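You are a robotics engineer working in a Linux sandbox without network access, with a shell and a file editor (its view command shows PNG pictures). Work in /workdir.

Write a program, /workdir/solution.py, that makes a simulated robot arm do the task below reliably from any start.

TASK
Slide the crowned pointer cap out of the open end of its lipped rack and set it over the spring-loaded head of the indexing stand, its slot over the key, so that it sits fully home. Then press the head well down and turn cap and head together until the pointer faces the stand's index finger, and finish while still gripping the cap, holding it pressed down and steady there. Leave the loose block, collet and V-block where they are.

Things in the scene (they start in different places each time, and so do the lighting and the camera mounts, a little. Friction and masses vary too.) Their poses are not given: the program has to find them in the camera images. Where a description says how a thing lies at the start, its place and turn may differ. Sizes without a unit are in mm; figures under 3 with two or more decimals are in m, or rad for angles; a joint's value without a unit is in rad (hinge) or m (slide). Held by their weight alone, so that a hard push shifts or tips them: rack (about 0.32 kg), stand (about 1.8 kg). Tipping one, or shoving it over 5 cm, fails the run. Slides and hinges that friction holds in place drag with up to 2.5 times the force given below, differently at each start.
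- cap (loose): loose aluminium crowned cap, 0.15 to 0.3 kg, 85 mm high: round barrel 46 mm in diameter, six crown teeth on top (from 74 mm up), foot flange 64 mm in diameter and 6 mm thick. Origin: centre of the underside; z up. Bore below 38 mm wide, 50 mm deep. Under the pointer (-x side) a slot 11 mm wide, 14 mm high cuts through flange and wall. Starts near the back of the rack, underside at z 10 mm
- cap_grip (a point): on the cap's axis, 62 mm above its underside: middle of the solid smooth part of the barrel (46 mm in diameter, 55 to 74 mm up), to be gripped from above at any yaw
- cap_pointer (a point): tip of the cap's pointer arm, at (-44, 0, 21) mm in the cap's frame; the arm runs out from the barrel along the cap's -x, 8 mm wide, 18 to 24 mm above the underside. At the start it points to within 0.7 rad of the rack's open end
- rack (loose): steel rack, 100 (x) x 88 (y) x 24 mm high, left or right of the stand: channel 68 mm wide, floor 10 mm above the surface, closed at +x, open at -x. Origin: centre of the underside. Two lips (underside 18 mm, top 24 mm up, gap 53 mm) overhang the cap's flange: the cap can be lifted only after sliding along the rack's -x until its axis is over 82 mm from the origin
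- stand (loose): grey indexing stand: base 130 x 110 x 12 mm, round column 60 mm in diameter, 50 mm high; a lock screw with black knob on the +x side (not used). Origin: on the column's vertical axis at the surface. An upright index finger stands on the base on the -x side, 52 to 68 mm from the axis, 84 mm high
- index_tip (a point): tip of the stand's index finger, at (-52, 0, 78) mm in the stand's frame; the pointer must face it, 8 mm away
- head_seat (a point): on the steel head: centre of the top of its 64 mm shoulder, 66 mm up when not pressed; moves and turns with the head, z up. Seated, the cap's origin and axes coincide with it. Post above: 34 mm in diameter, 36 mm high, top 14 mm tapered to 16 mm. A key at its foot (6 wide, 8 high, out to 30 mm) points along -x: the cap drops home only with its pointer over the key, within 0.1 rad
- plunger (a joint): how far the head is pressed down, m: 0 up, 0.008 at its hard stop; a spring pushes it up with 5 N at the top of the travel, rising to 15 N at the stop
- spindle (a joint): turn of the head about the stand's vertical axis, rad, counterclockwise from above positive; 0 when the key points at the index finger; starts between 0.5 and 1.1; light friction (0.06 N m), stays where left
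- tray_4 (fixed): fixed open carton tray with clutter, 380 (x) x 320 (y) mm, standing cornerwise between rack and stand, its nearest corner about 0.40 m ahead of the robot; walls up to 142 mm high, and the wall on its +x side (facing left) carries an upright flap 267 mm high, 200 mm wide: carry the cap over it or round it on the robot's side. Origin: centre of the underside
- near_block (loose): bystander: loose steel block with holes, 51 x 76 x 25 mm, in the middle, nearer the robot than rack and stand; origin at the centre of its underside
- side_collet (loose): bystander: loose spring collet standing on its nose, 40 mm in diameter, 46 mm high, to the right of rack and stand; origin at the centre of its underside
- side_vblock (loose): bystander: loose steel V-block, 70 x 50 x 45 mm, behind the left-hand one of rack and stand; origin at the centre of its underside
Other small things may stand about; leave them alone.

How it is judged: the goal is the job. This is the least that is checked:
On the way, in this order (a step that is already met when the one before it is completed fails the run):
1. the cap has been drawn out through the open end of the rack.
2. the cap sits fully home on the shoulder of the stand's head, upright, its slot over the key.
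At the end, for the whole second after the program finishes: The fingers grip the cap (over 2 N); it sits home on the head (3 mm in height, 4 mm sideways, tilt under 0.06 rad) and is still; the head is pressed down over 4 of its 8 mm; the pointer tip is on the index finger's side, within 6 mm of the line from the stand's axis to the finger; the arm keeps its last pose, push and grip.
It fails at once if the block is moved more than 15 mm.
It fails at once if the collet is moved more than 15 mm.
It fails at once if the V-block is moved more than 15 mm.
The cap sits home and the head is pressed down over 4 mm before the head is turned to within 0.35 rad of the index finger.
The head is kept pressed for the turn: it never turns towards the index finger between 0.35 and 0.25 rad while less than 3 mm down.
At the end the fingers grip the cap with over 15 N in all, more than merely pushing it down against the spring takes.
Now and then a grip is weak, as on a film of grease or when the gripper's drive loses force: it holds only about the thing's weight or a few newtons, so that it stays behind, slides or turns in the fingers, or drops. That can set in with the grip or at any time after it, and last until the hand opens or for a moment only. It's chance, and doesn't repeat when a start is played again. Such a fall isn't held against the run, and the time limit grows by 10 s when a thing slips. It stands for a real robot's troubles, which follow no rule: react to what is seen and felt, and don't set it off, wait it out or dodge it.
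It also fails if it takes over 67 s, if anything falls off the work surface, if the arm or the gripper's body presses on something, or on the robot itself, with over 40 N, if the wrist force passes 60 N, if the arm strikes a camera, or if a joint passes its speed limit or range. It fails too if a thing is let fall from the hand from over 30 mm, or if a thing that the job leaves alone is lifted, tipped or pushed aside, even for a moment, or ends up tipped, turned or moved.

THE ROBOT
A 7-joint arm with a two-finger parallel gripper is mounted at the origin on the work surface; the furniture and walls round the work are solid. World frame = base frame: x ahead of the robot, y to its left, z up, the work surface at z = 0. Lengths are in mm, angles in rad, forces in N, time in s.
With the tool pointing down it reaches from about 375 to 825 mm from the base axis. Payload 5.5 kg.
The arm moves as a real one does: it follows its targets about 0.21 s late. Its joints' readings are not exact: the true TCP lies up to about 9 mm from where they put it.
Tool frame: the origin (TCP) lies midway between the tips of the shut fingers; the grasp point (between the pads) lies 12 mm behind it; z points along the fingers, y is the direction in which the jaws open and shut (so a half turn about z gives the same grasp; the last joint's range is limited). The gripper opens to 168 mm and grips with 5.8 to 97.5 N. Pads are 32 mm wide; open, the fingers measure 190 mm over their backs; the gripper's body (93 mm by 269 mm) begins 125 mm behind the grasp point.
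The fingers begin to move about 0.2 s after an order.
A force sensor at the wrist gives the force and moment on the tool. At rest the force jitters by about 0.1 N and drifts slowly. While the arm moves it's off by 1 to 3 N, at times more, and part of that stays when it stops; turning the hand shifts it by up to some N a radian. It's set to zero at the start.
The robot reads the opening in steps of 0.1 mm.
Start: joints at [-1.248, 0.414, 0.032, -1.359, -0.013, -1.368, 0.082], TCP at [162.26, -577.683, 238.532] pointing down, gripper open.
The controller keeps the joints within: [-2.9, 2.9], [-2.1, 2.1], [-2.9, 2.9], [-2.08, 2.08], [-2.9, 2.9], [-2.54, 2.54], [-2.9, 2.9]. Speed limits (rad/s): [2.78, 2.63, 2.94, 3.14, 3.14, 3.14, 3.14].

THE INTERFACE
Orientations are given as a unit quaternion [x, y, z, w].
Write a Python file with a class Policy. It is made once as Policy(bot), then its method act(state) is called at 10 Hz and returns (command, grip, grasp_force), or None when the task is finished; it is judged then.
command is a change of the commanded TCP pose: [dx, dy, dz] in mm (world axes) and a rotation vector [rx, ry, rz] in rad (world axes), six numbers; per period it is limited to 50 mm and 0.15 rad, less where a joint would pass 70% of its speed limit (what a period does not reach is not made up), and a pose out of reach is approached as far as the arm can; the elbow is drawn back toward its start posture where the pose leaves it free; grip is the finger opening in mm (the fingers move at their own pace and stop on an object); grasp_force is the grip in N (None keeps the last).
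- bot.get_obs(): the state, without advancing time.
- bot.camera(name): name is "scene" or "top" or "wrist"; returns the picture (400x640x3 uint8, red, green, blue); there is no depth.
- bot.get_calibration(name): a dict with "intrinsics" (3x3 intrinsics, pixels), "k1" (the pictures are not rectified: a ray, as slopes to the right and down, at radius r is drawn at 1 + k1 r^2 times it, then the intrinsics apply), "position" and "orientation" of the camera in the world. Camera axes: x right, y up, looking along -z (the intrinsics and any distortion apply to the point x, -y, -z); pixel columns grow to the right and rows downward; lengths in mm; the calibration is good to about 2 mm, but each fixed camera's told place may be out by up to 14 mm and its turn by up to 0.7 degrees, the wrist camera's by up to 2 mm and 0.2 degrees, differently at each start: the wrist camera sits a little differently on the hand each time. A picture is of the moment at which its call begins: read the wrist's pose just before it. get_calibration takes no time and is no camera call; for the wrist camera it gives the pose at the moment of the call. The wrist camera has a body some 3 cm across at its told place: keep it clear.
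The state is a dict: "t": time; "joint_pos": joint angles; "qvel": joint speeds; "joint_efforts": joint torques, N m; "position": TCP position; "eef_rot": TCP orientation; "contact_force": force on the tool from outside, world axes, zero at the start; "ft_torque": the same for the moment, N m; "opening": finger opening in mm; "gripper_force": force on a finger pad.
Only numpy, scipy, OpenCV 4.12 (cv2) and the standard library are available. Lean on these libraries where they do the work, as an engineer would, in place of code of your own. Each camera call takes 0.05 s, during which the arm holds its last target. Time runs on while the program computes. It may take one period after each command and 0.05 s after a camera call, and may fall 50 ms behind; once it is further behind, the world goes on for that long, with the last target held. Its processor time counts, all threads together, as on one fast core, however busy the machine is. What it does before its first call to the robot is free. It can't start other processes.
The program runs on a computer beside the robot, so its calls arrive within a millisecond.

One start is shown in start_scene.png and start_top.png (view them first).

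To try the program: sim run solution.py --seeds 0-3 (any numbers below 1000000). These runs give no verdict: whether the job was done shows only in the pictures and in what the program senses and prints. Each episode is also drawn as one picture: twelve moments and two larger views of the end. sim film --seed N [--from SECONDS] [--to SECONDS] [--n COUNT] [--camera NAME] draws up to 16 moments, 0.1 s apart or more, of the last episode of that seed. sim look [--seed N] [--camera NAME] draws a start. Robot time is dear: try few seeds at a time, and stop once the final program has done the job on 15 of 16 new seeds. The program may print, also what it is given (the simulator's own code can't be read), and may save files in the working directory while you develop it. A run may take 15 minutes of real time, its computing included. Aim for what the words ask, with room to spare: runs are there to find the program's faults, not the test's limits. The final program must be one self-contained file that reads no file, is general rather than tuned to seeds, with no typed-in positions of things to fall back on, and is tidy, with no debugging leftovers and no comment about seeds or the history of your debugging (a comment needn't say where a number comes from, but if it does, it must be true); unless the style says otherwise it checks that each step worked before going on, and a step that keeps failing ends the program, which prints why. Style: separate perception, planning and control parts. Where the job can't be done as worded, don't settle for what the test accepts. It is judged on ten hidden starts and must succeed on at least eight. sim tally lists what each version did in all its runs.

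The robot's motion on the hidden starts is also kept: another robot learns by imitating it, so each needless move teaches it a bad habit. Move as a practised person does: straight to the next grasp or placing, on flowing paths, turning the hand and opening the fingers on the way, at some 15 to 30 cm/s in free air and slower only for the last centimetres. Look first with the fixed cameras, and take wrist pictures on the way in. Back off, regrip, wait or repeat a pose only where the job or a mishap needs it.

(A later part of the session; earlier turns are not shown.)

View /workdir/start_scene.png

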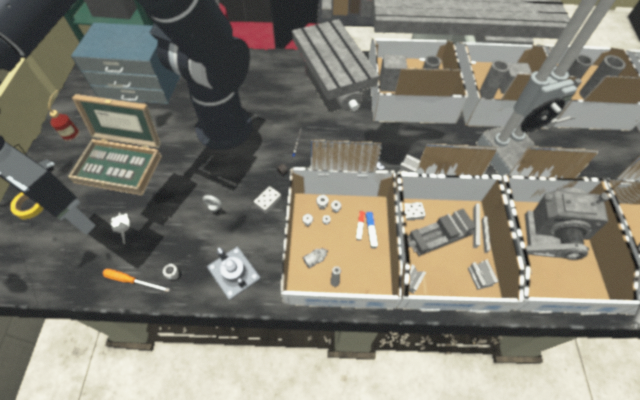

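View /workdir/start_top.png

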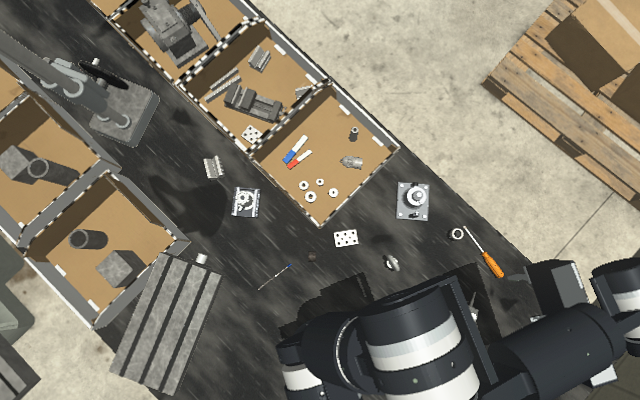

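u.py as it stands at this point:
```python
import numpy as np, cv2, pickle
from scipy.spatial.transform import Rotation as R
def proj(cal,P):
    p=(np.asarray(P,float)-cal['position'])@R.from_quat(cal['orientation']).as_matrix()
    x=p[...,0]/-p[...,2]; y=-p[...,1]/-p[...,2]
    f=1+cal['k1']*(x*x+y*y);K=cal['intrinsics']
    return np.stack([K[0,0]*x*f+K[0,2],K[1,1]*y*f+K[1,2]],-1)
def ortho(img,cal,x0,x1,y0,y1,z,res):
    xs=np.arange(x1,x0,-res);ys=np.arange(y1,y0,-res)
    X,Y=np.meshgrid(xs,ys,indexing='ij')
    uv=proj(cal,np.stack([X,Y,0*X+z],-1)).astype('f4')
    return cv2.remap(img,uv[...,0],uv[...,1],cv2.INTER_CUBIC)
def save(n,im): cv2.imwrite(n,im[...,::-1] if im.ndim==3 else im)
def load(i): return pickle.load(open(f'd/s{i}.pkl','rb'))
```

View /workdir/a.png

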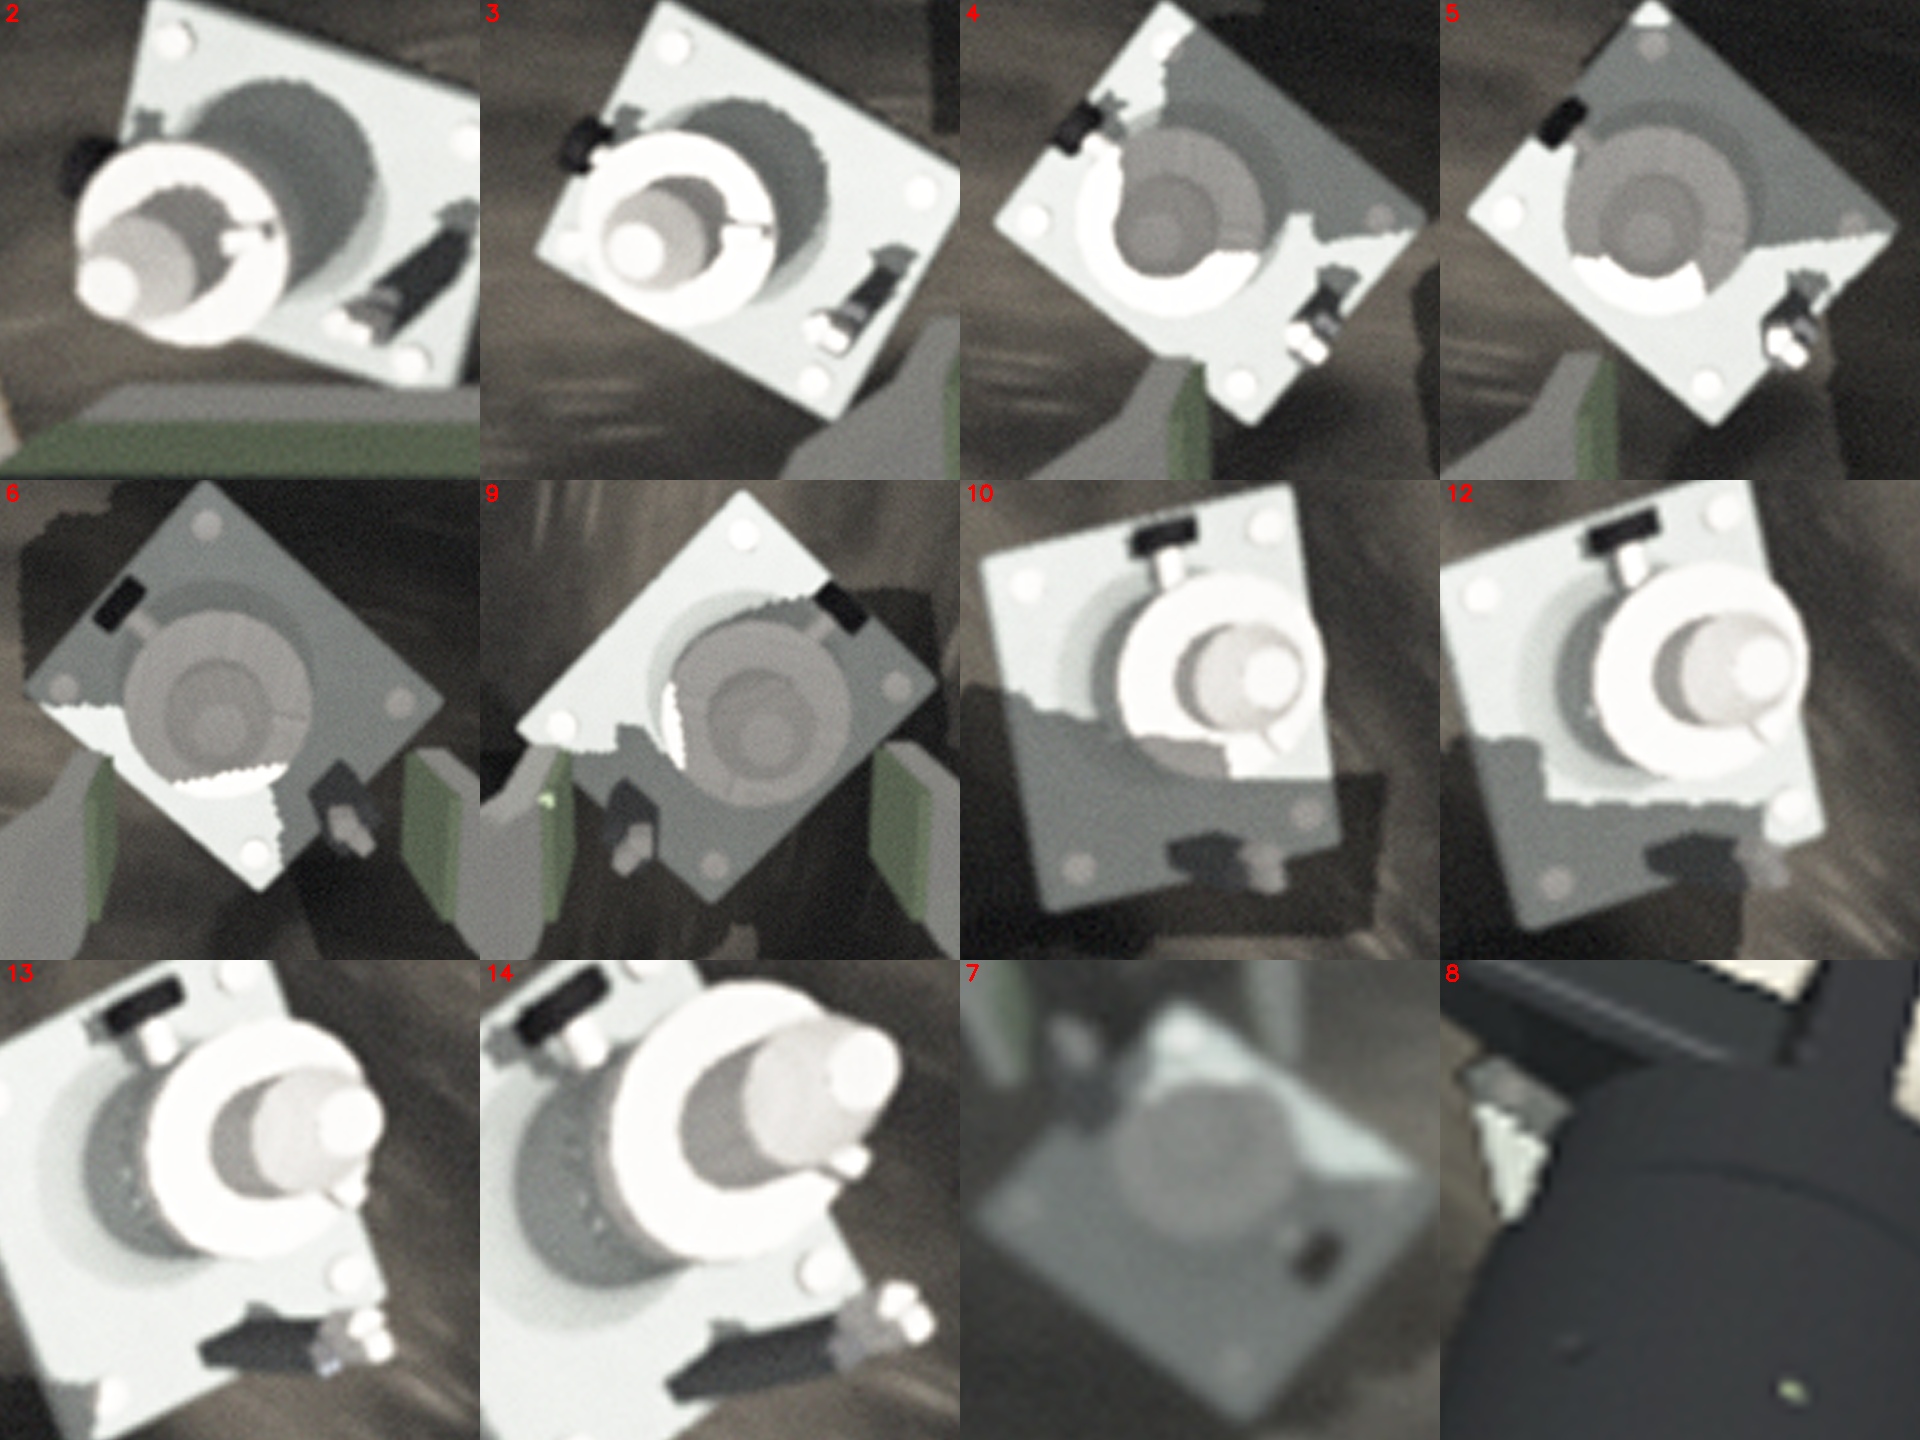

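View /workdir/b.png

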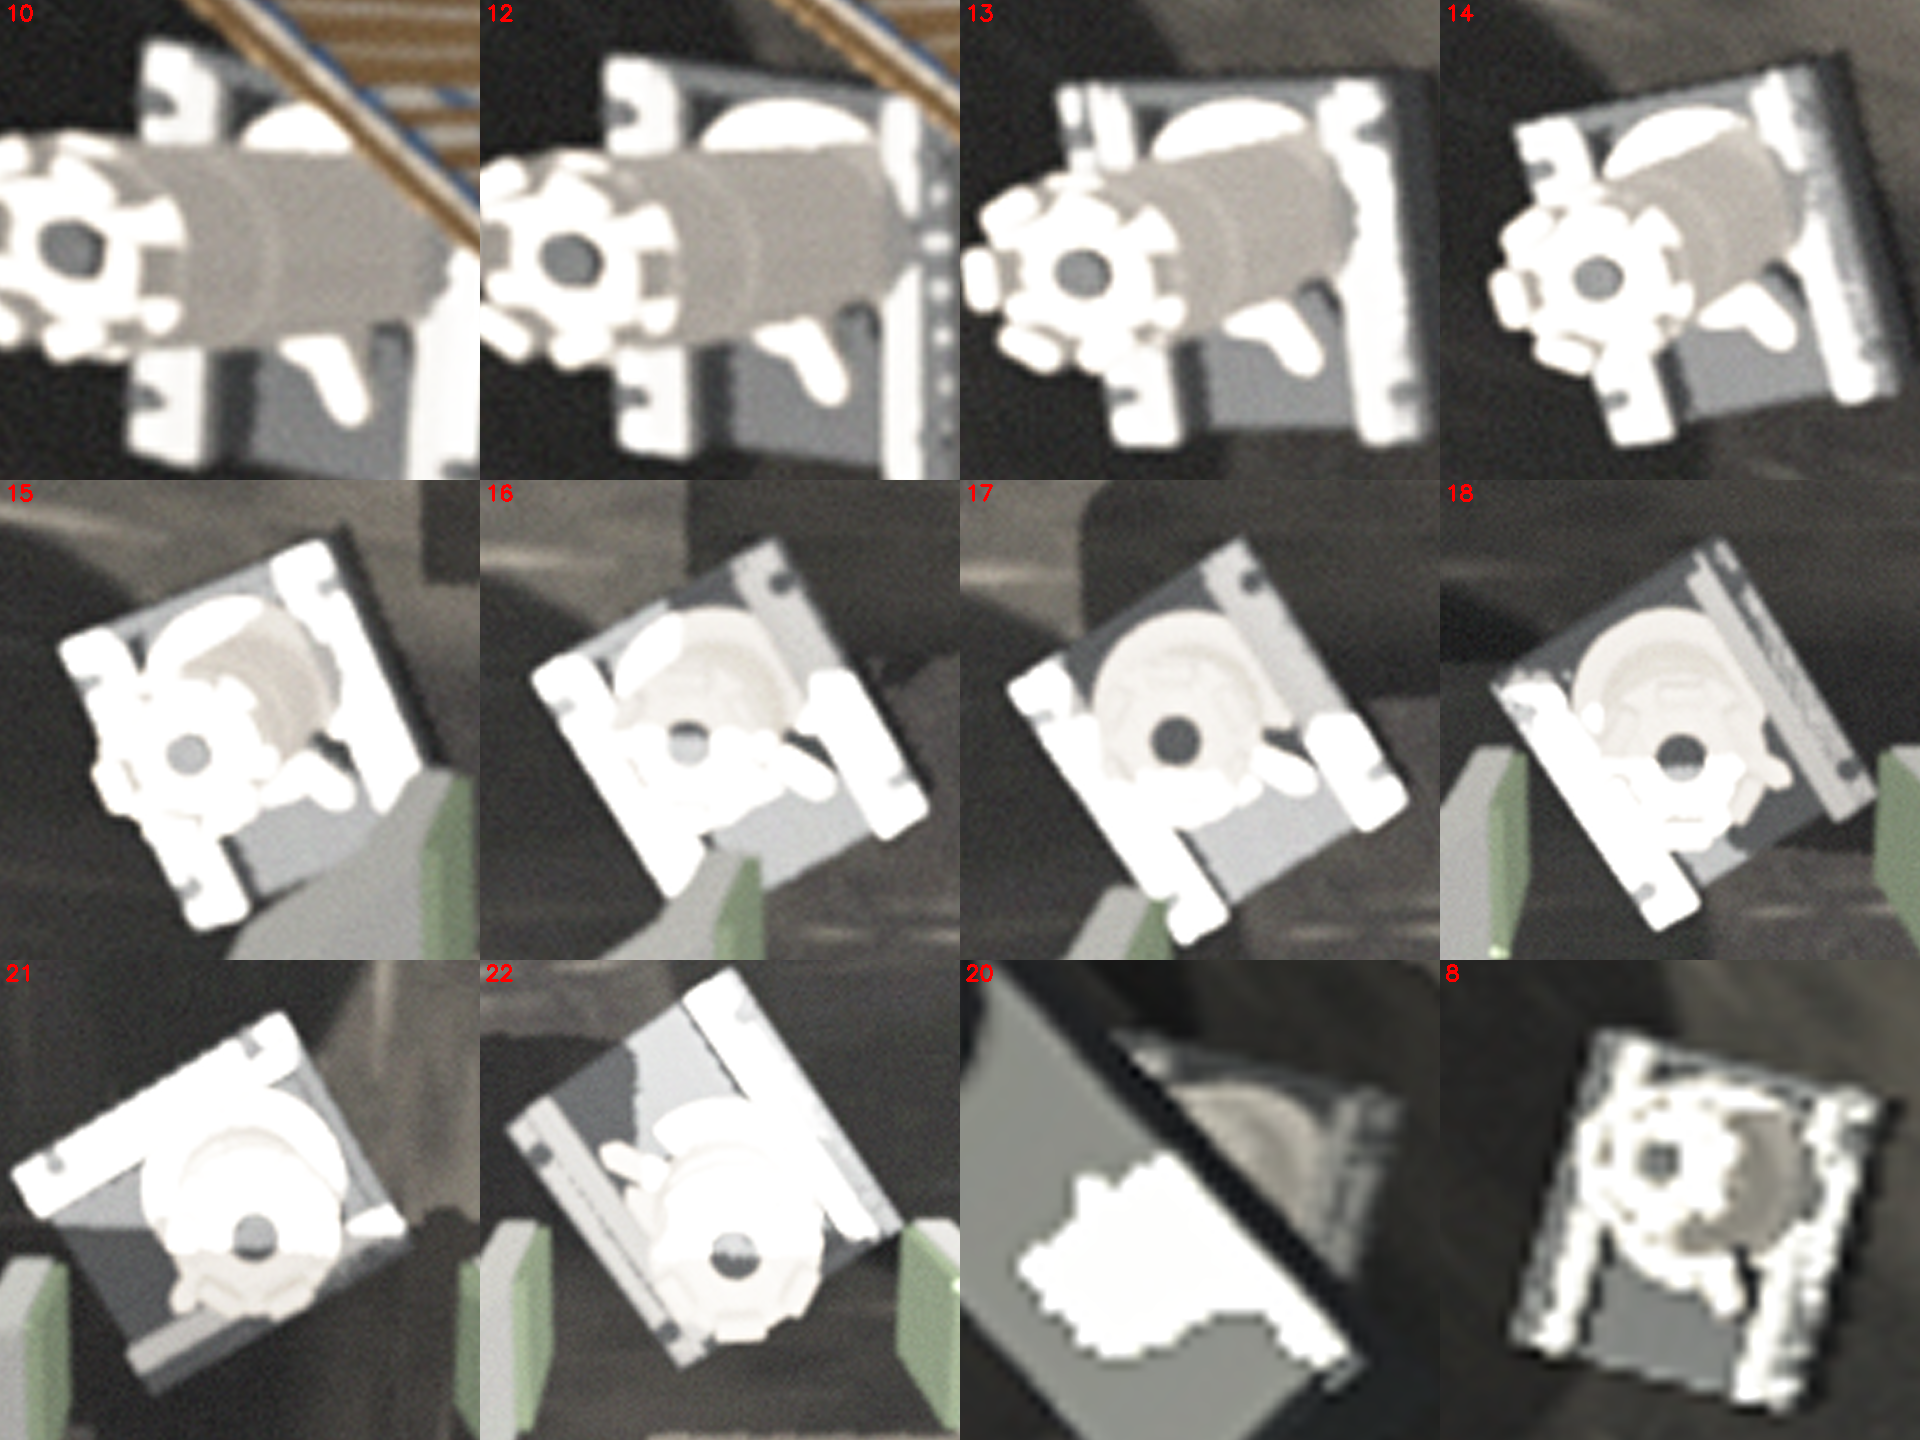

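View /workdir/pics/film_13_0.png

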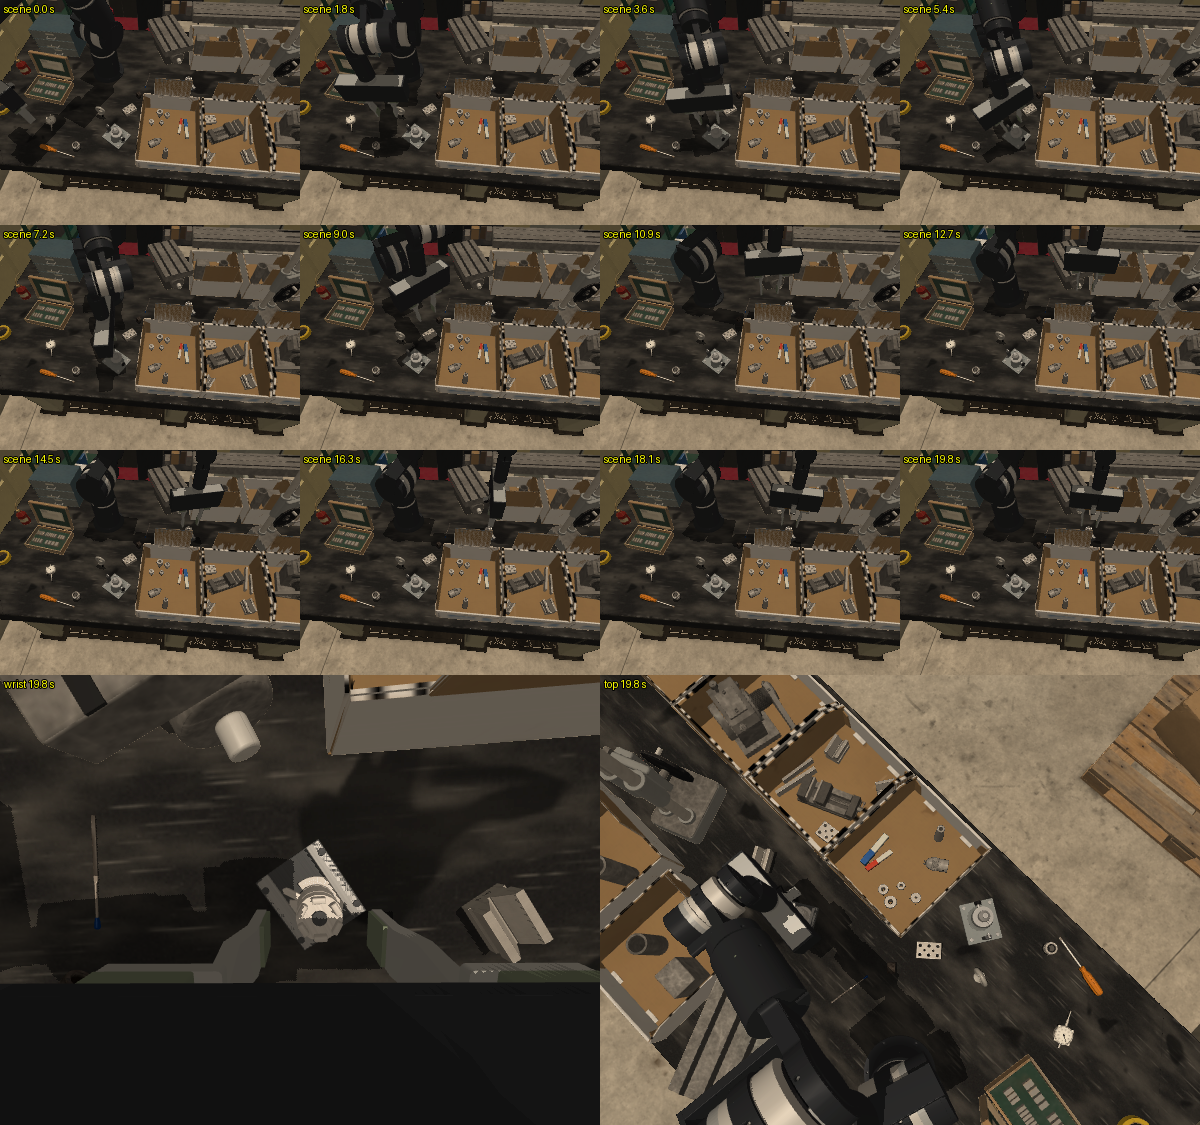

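```bash
cd /workdir; cat > fk.py <<'E'
from u import *
from scipy.optimize import least_squares
np.set_printoptions(precision=3,suppress=True,linewidth=200)
log,pics=pickle.load(open('d/survey.pkl','rb'))
Q=np.array([s['joint_pos'] for s,c in log]);P=np.array([s['position'] for s,c in log]);O=R.from_quat([s['eef_rot'] for s,c in log])
import itertools
def fk(q,sg,L):
    r=R.identity(len(q));p=np.zeros((len(q),3))
    for i,a in enumerate('zyzyzyz'):
        p=p+r.apply(L[i]);r=r*R.from_euler(a,sg[i]*q[:,i])
    return p+r.apply(L[7]),r
best=[]
for s in itertools.product((1,-1),repeat=5):
    sg=(1,1)+s;p,r=fk(Q,sg,np.zeros((8,3)));d=r.inv()*O;best.append(((d*d.mean().inv()).magnitude().std(),sg,d.mean().as_rotvec()))
best.sort(key=lambda b:b[0]);print(best[:2]);sg=best[0][1]
f=least_squares(lambda L:np.r_[(fk(Q,sg,L.reshape(8,3))[0]-P).ravel(),1e-3*L],np.zeros(24));L=f.x.reshape(8,3);print(L,np.abs(f.fun).max())
for z in (55,110,160,210,260,320):
    def res(v):
        q=np.array([[0,v[0],0,-2.05,0,v[1],0]]);p,r=fk(q,sg,L);return [p[0,2]-z,100*r.apply([0,0,1])[0,0]]
    v=least_squares(res,[.2,-1.1]).x;print(z,fk(np.array([[0,v[0],0,-2.05,0,v[1],0]]),sg,L)[0])
E
python3 fk.py; python3 -c "
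from u import *
log,pics=pickle.load(open('d/survey.pkl','rb'))
save('a.png',np.vstack([np.hstack([cv2.resize(pics[i][3][:290],None,fx=1.5,fy=1.5,interpolation=cv2.INTER_CUBIC) for i in r]) for r in ((10,13),(14,15),(6,18))]))
save('b.png',np.hstack([ortho(*load(i)['top'],300,950,-350,350,142,.8) for i in (0,6)]))
"
```

View /workdir/a.png

View /workdir/b.png

```text
[(np.float64(1.288459382687186e-16), (1, 1, 1, -1, 1, -1, 1), array([ 0.   , -0.   ,  3.142])), (np.float64(0.04269877384755267), (1, 1, 1, -1, -1, -1, 1), array([ 0.008, -0.064,  3.109]))]
[[ -0.     -0.001 167.309]
 [ -0.031  49.901 167.309]
 [  0.027  49.901 235.98 ]
 [ -0.026 -41.337 235.98 ]
 [ -0.018 -41.337 206.85 ]
 [  0.015 -29.923 206.849]
 [ -0.031 -29.923 221.995]
 [ -0.      0.    221.995]] 0.23597984535040345
55 [[432.236 -42.72   55.   ]]
110 [[407.09 -42.72 110.  ]]
160 [[375.879 -42.72  160.   ]]
210 [[334.437 -42.72  210.   ]]
260 [[278.228 -42.72  260.   ]]
320 [[171.715 -42.72  320.   ]]
```

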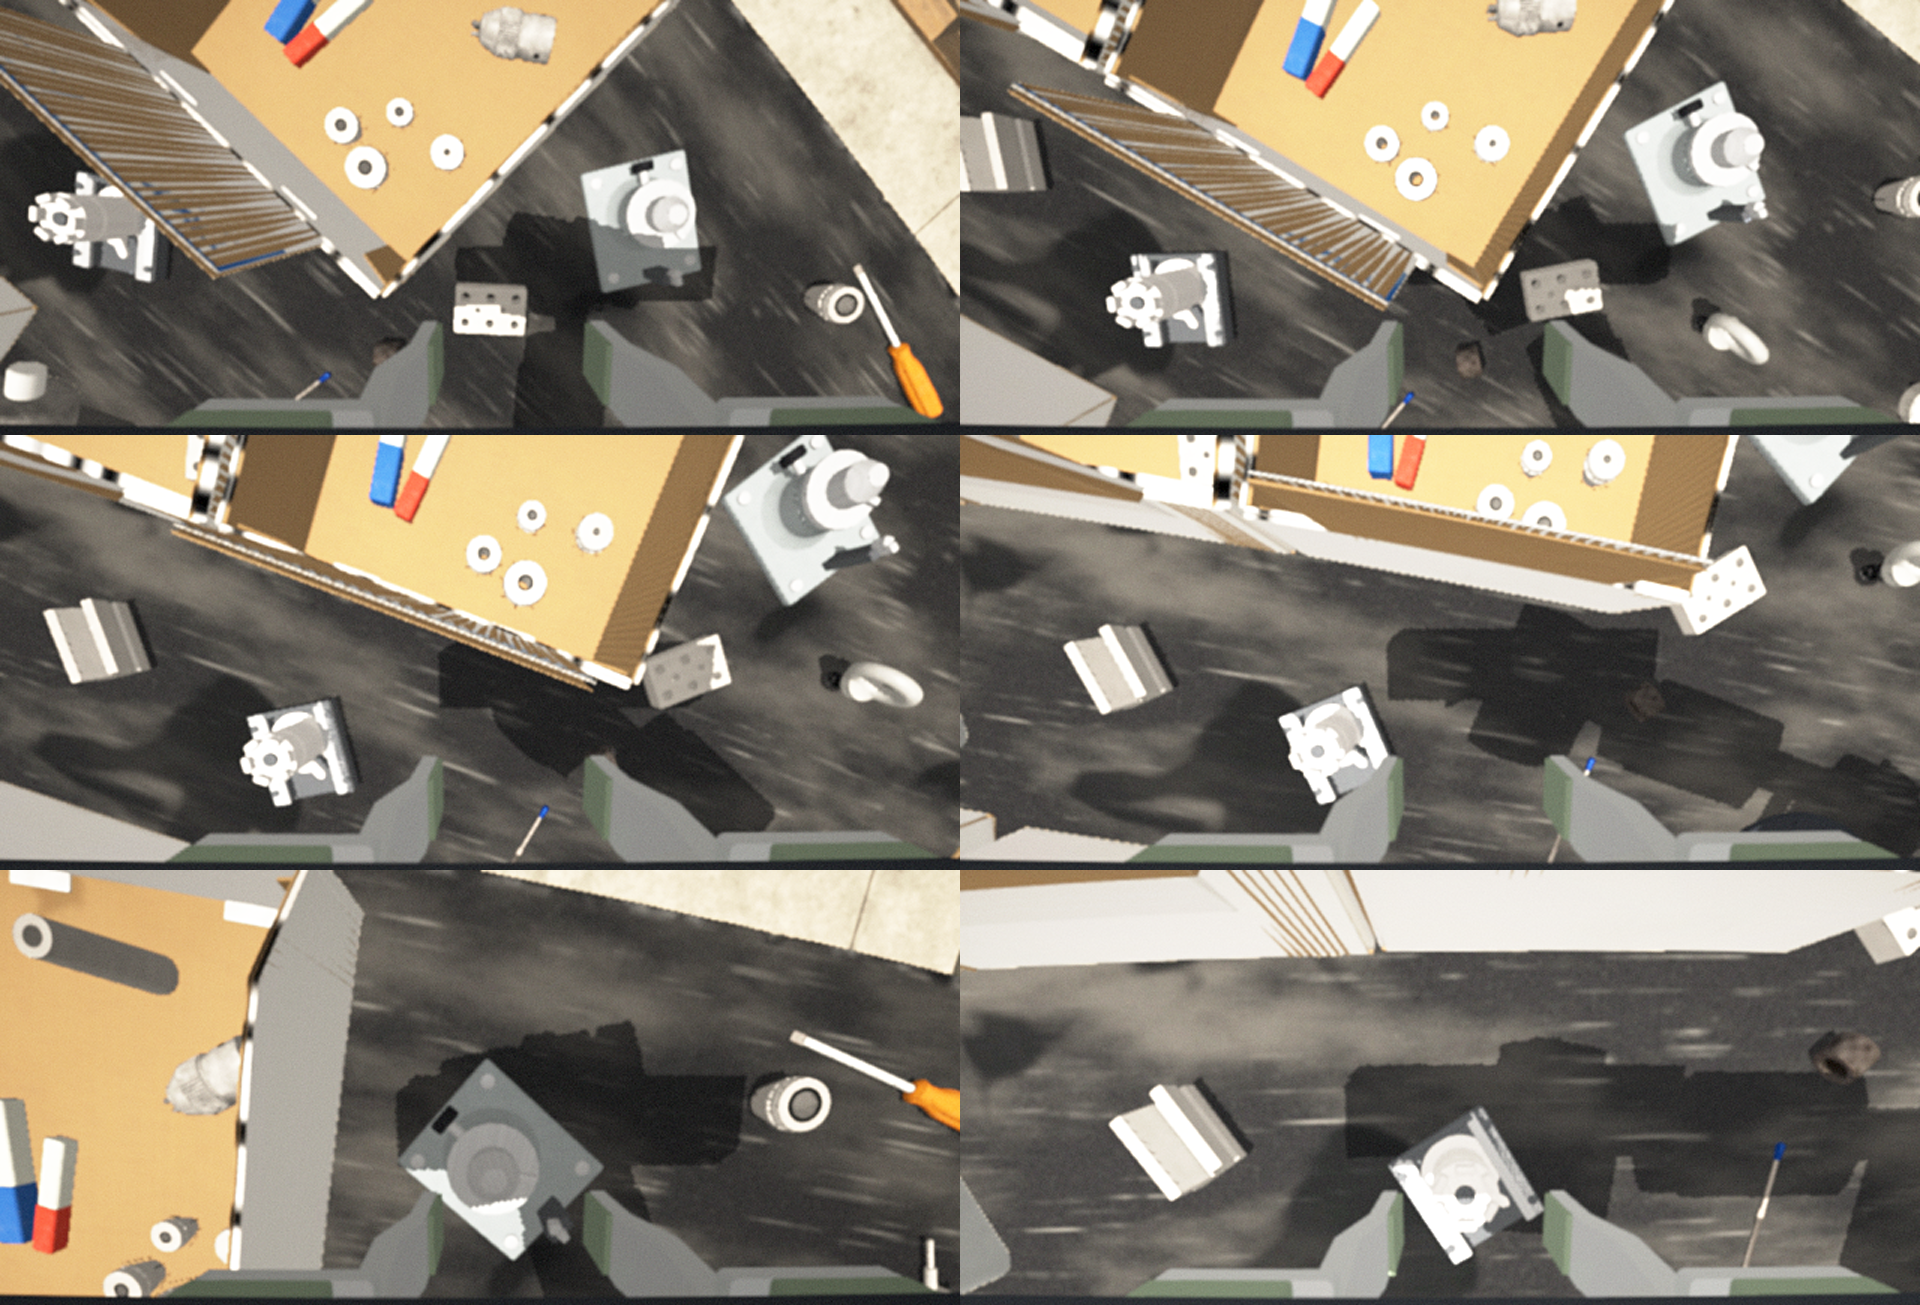

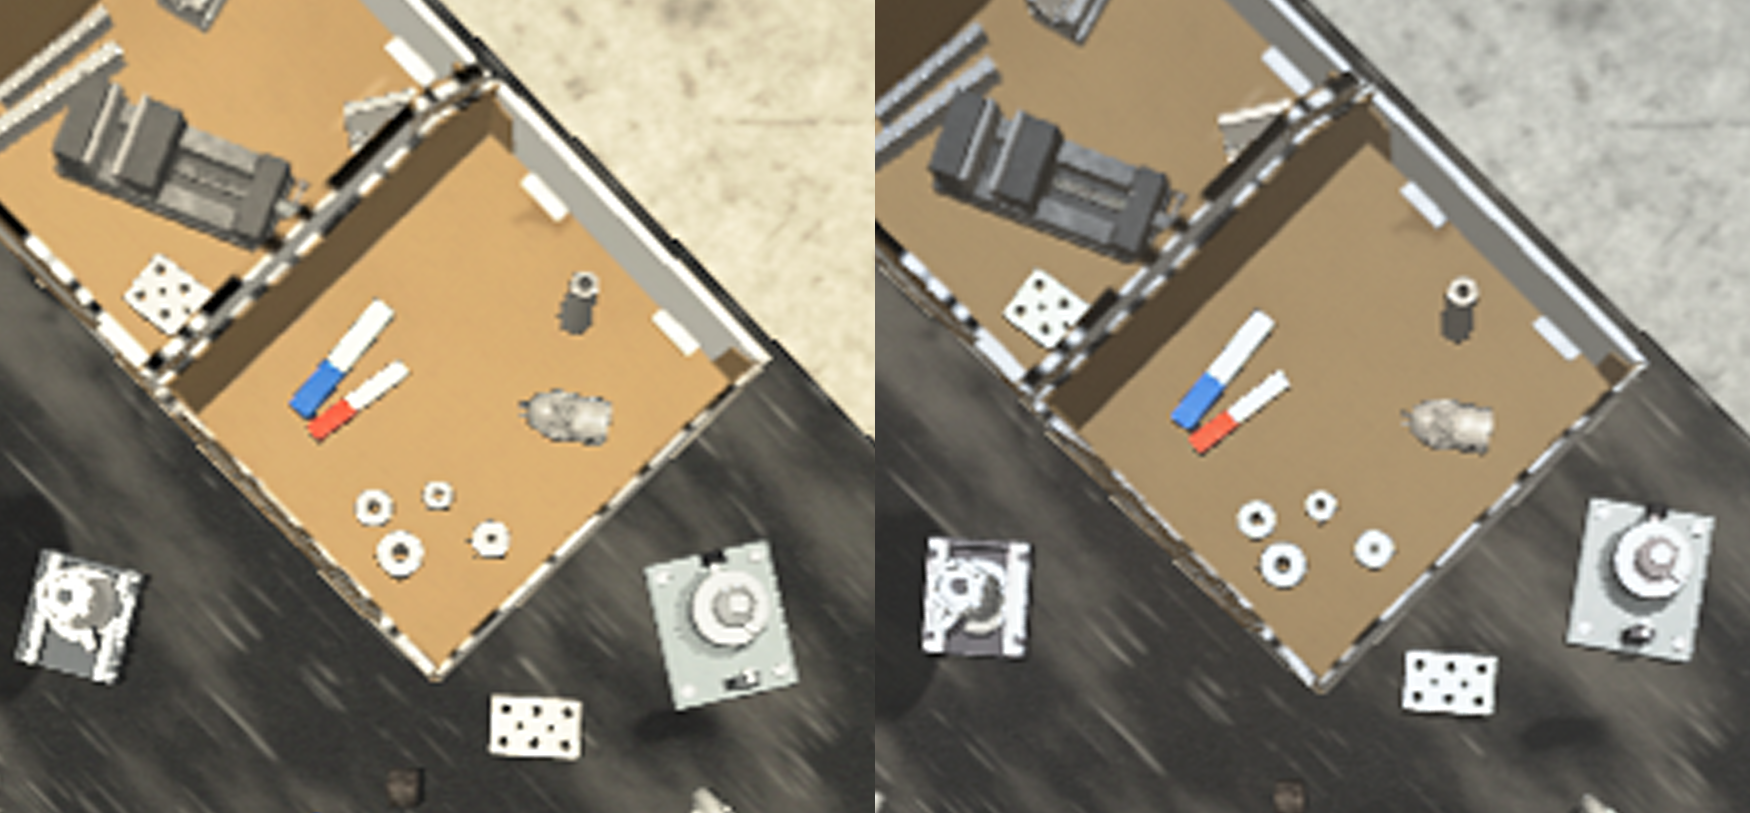

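```bash
cd /workdir; cat > meas.py <<'E'
from u import *
from scipy.optimize import least_squares
np.set_printoptions(precision=2,suppress=True,linewidth=200)
log,pics=pickle.load(open('d/survey.pkl','rb'))
def oo(i,pose,z,h=80,n=640):
    _,st,c,im=pics[i];g=(np.arange(n)+.5)/n*2*h-h
    X,Y=np.meshgrid(g,-g);P=R.from_euler('z',pose[3]).apply(np.stack([X,Y,0*X+z],-1).reshape(-1,3))+pose[:3]
    uv=proj(c,P).reshape(n,n,2).astype('f4');o=cv2.remap(im,uv[...,0],uv[...,1],cv2.INTER_CUBIC)
    for k in range(-h,h+1,10):
        p=int((k+h)/(2*h)*n);col=(255,0,0) if k==0 else (0,160,255)
        for m in range(-h,h+1,10): cv2.circle(o,(p,int((m+h)/(2*h)*n)),1,col if m else (255,0,0),-1)
    cv2.putText(o,f'{i} z{z}',(5,20),0,.7,(255,0,0),2);return o
def tri(obs):
    f=least_squares(lambda P:np.concatenate([proj(pics[i][2],P)-u for i,u in obs]),[500,0,100]);return f.x,np.abs(f.fun).max()
if __name__=='__main__':
    print('flap near top',tri([(10,(216/1.5,275/1.5)),(13,((1386-960)/1.5,308/1.5)),(14,(592/1.5,(689-435)/1.5)),(15,((1712-960)/1.5,(563-435)/1.5))]))
    print('flap far top',tri([(13,((1010-960)/1.5,90/1.5)),(14,(173/1.5,(530-435)/1.5)),(15,((1250-960)/1.5,(475-435)/1.5))]))
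    print('corner',tri([(10,(381/1.5,298/1.5)),(13,((1483-960)/1.5,303/1.5)),(14,(634/1.5,(690-435)/1.5))]))
    S=np.array([468,-250,0,.2]);K=np.array([472,315,0,-.22])
    save('a.png',np.vstack([np.hstack([oo(6,S,12),oo(6,S,66),oo(3,S,12)]),np.hstack([oo(17,K,24),oo(18,K,24),oo(14,K,24)])]))
E
python3 meas.py
```

View /workdir/a.png

```text
flap near top (array([442.  ,  54.71, 266.55]), np.float64(3.2491885624239956))
flap far top (array([584.82, 197.99, 269.11]), np.float64(1.3707035900604474))
corner (array([403.6 ,   1.65, 133.74]), np.float64(0.40953786207373355))
```

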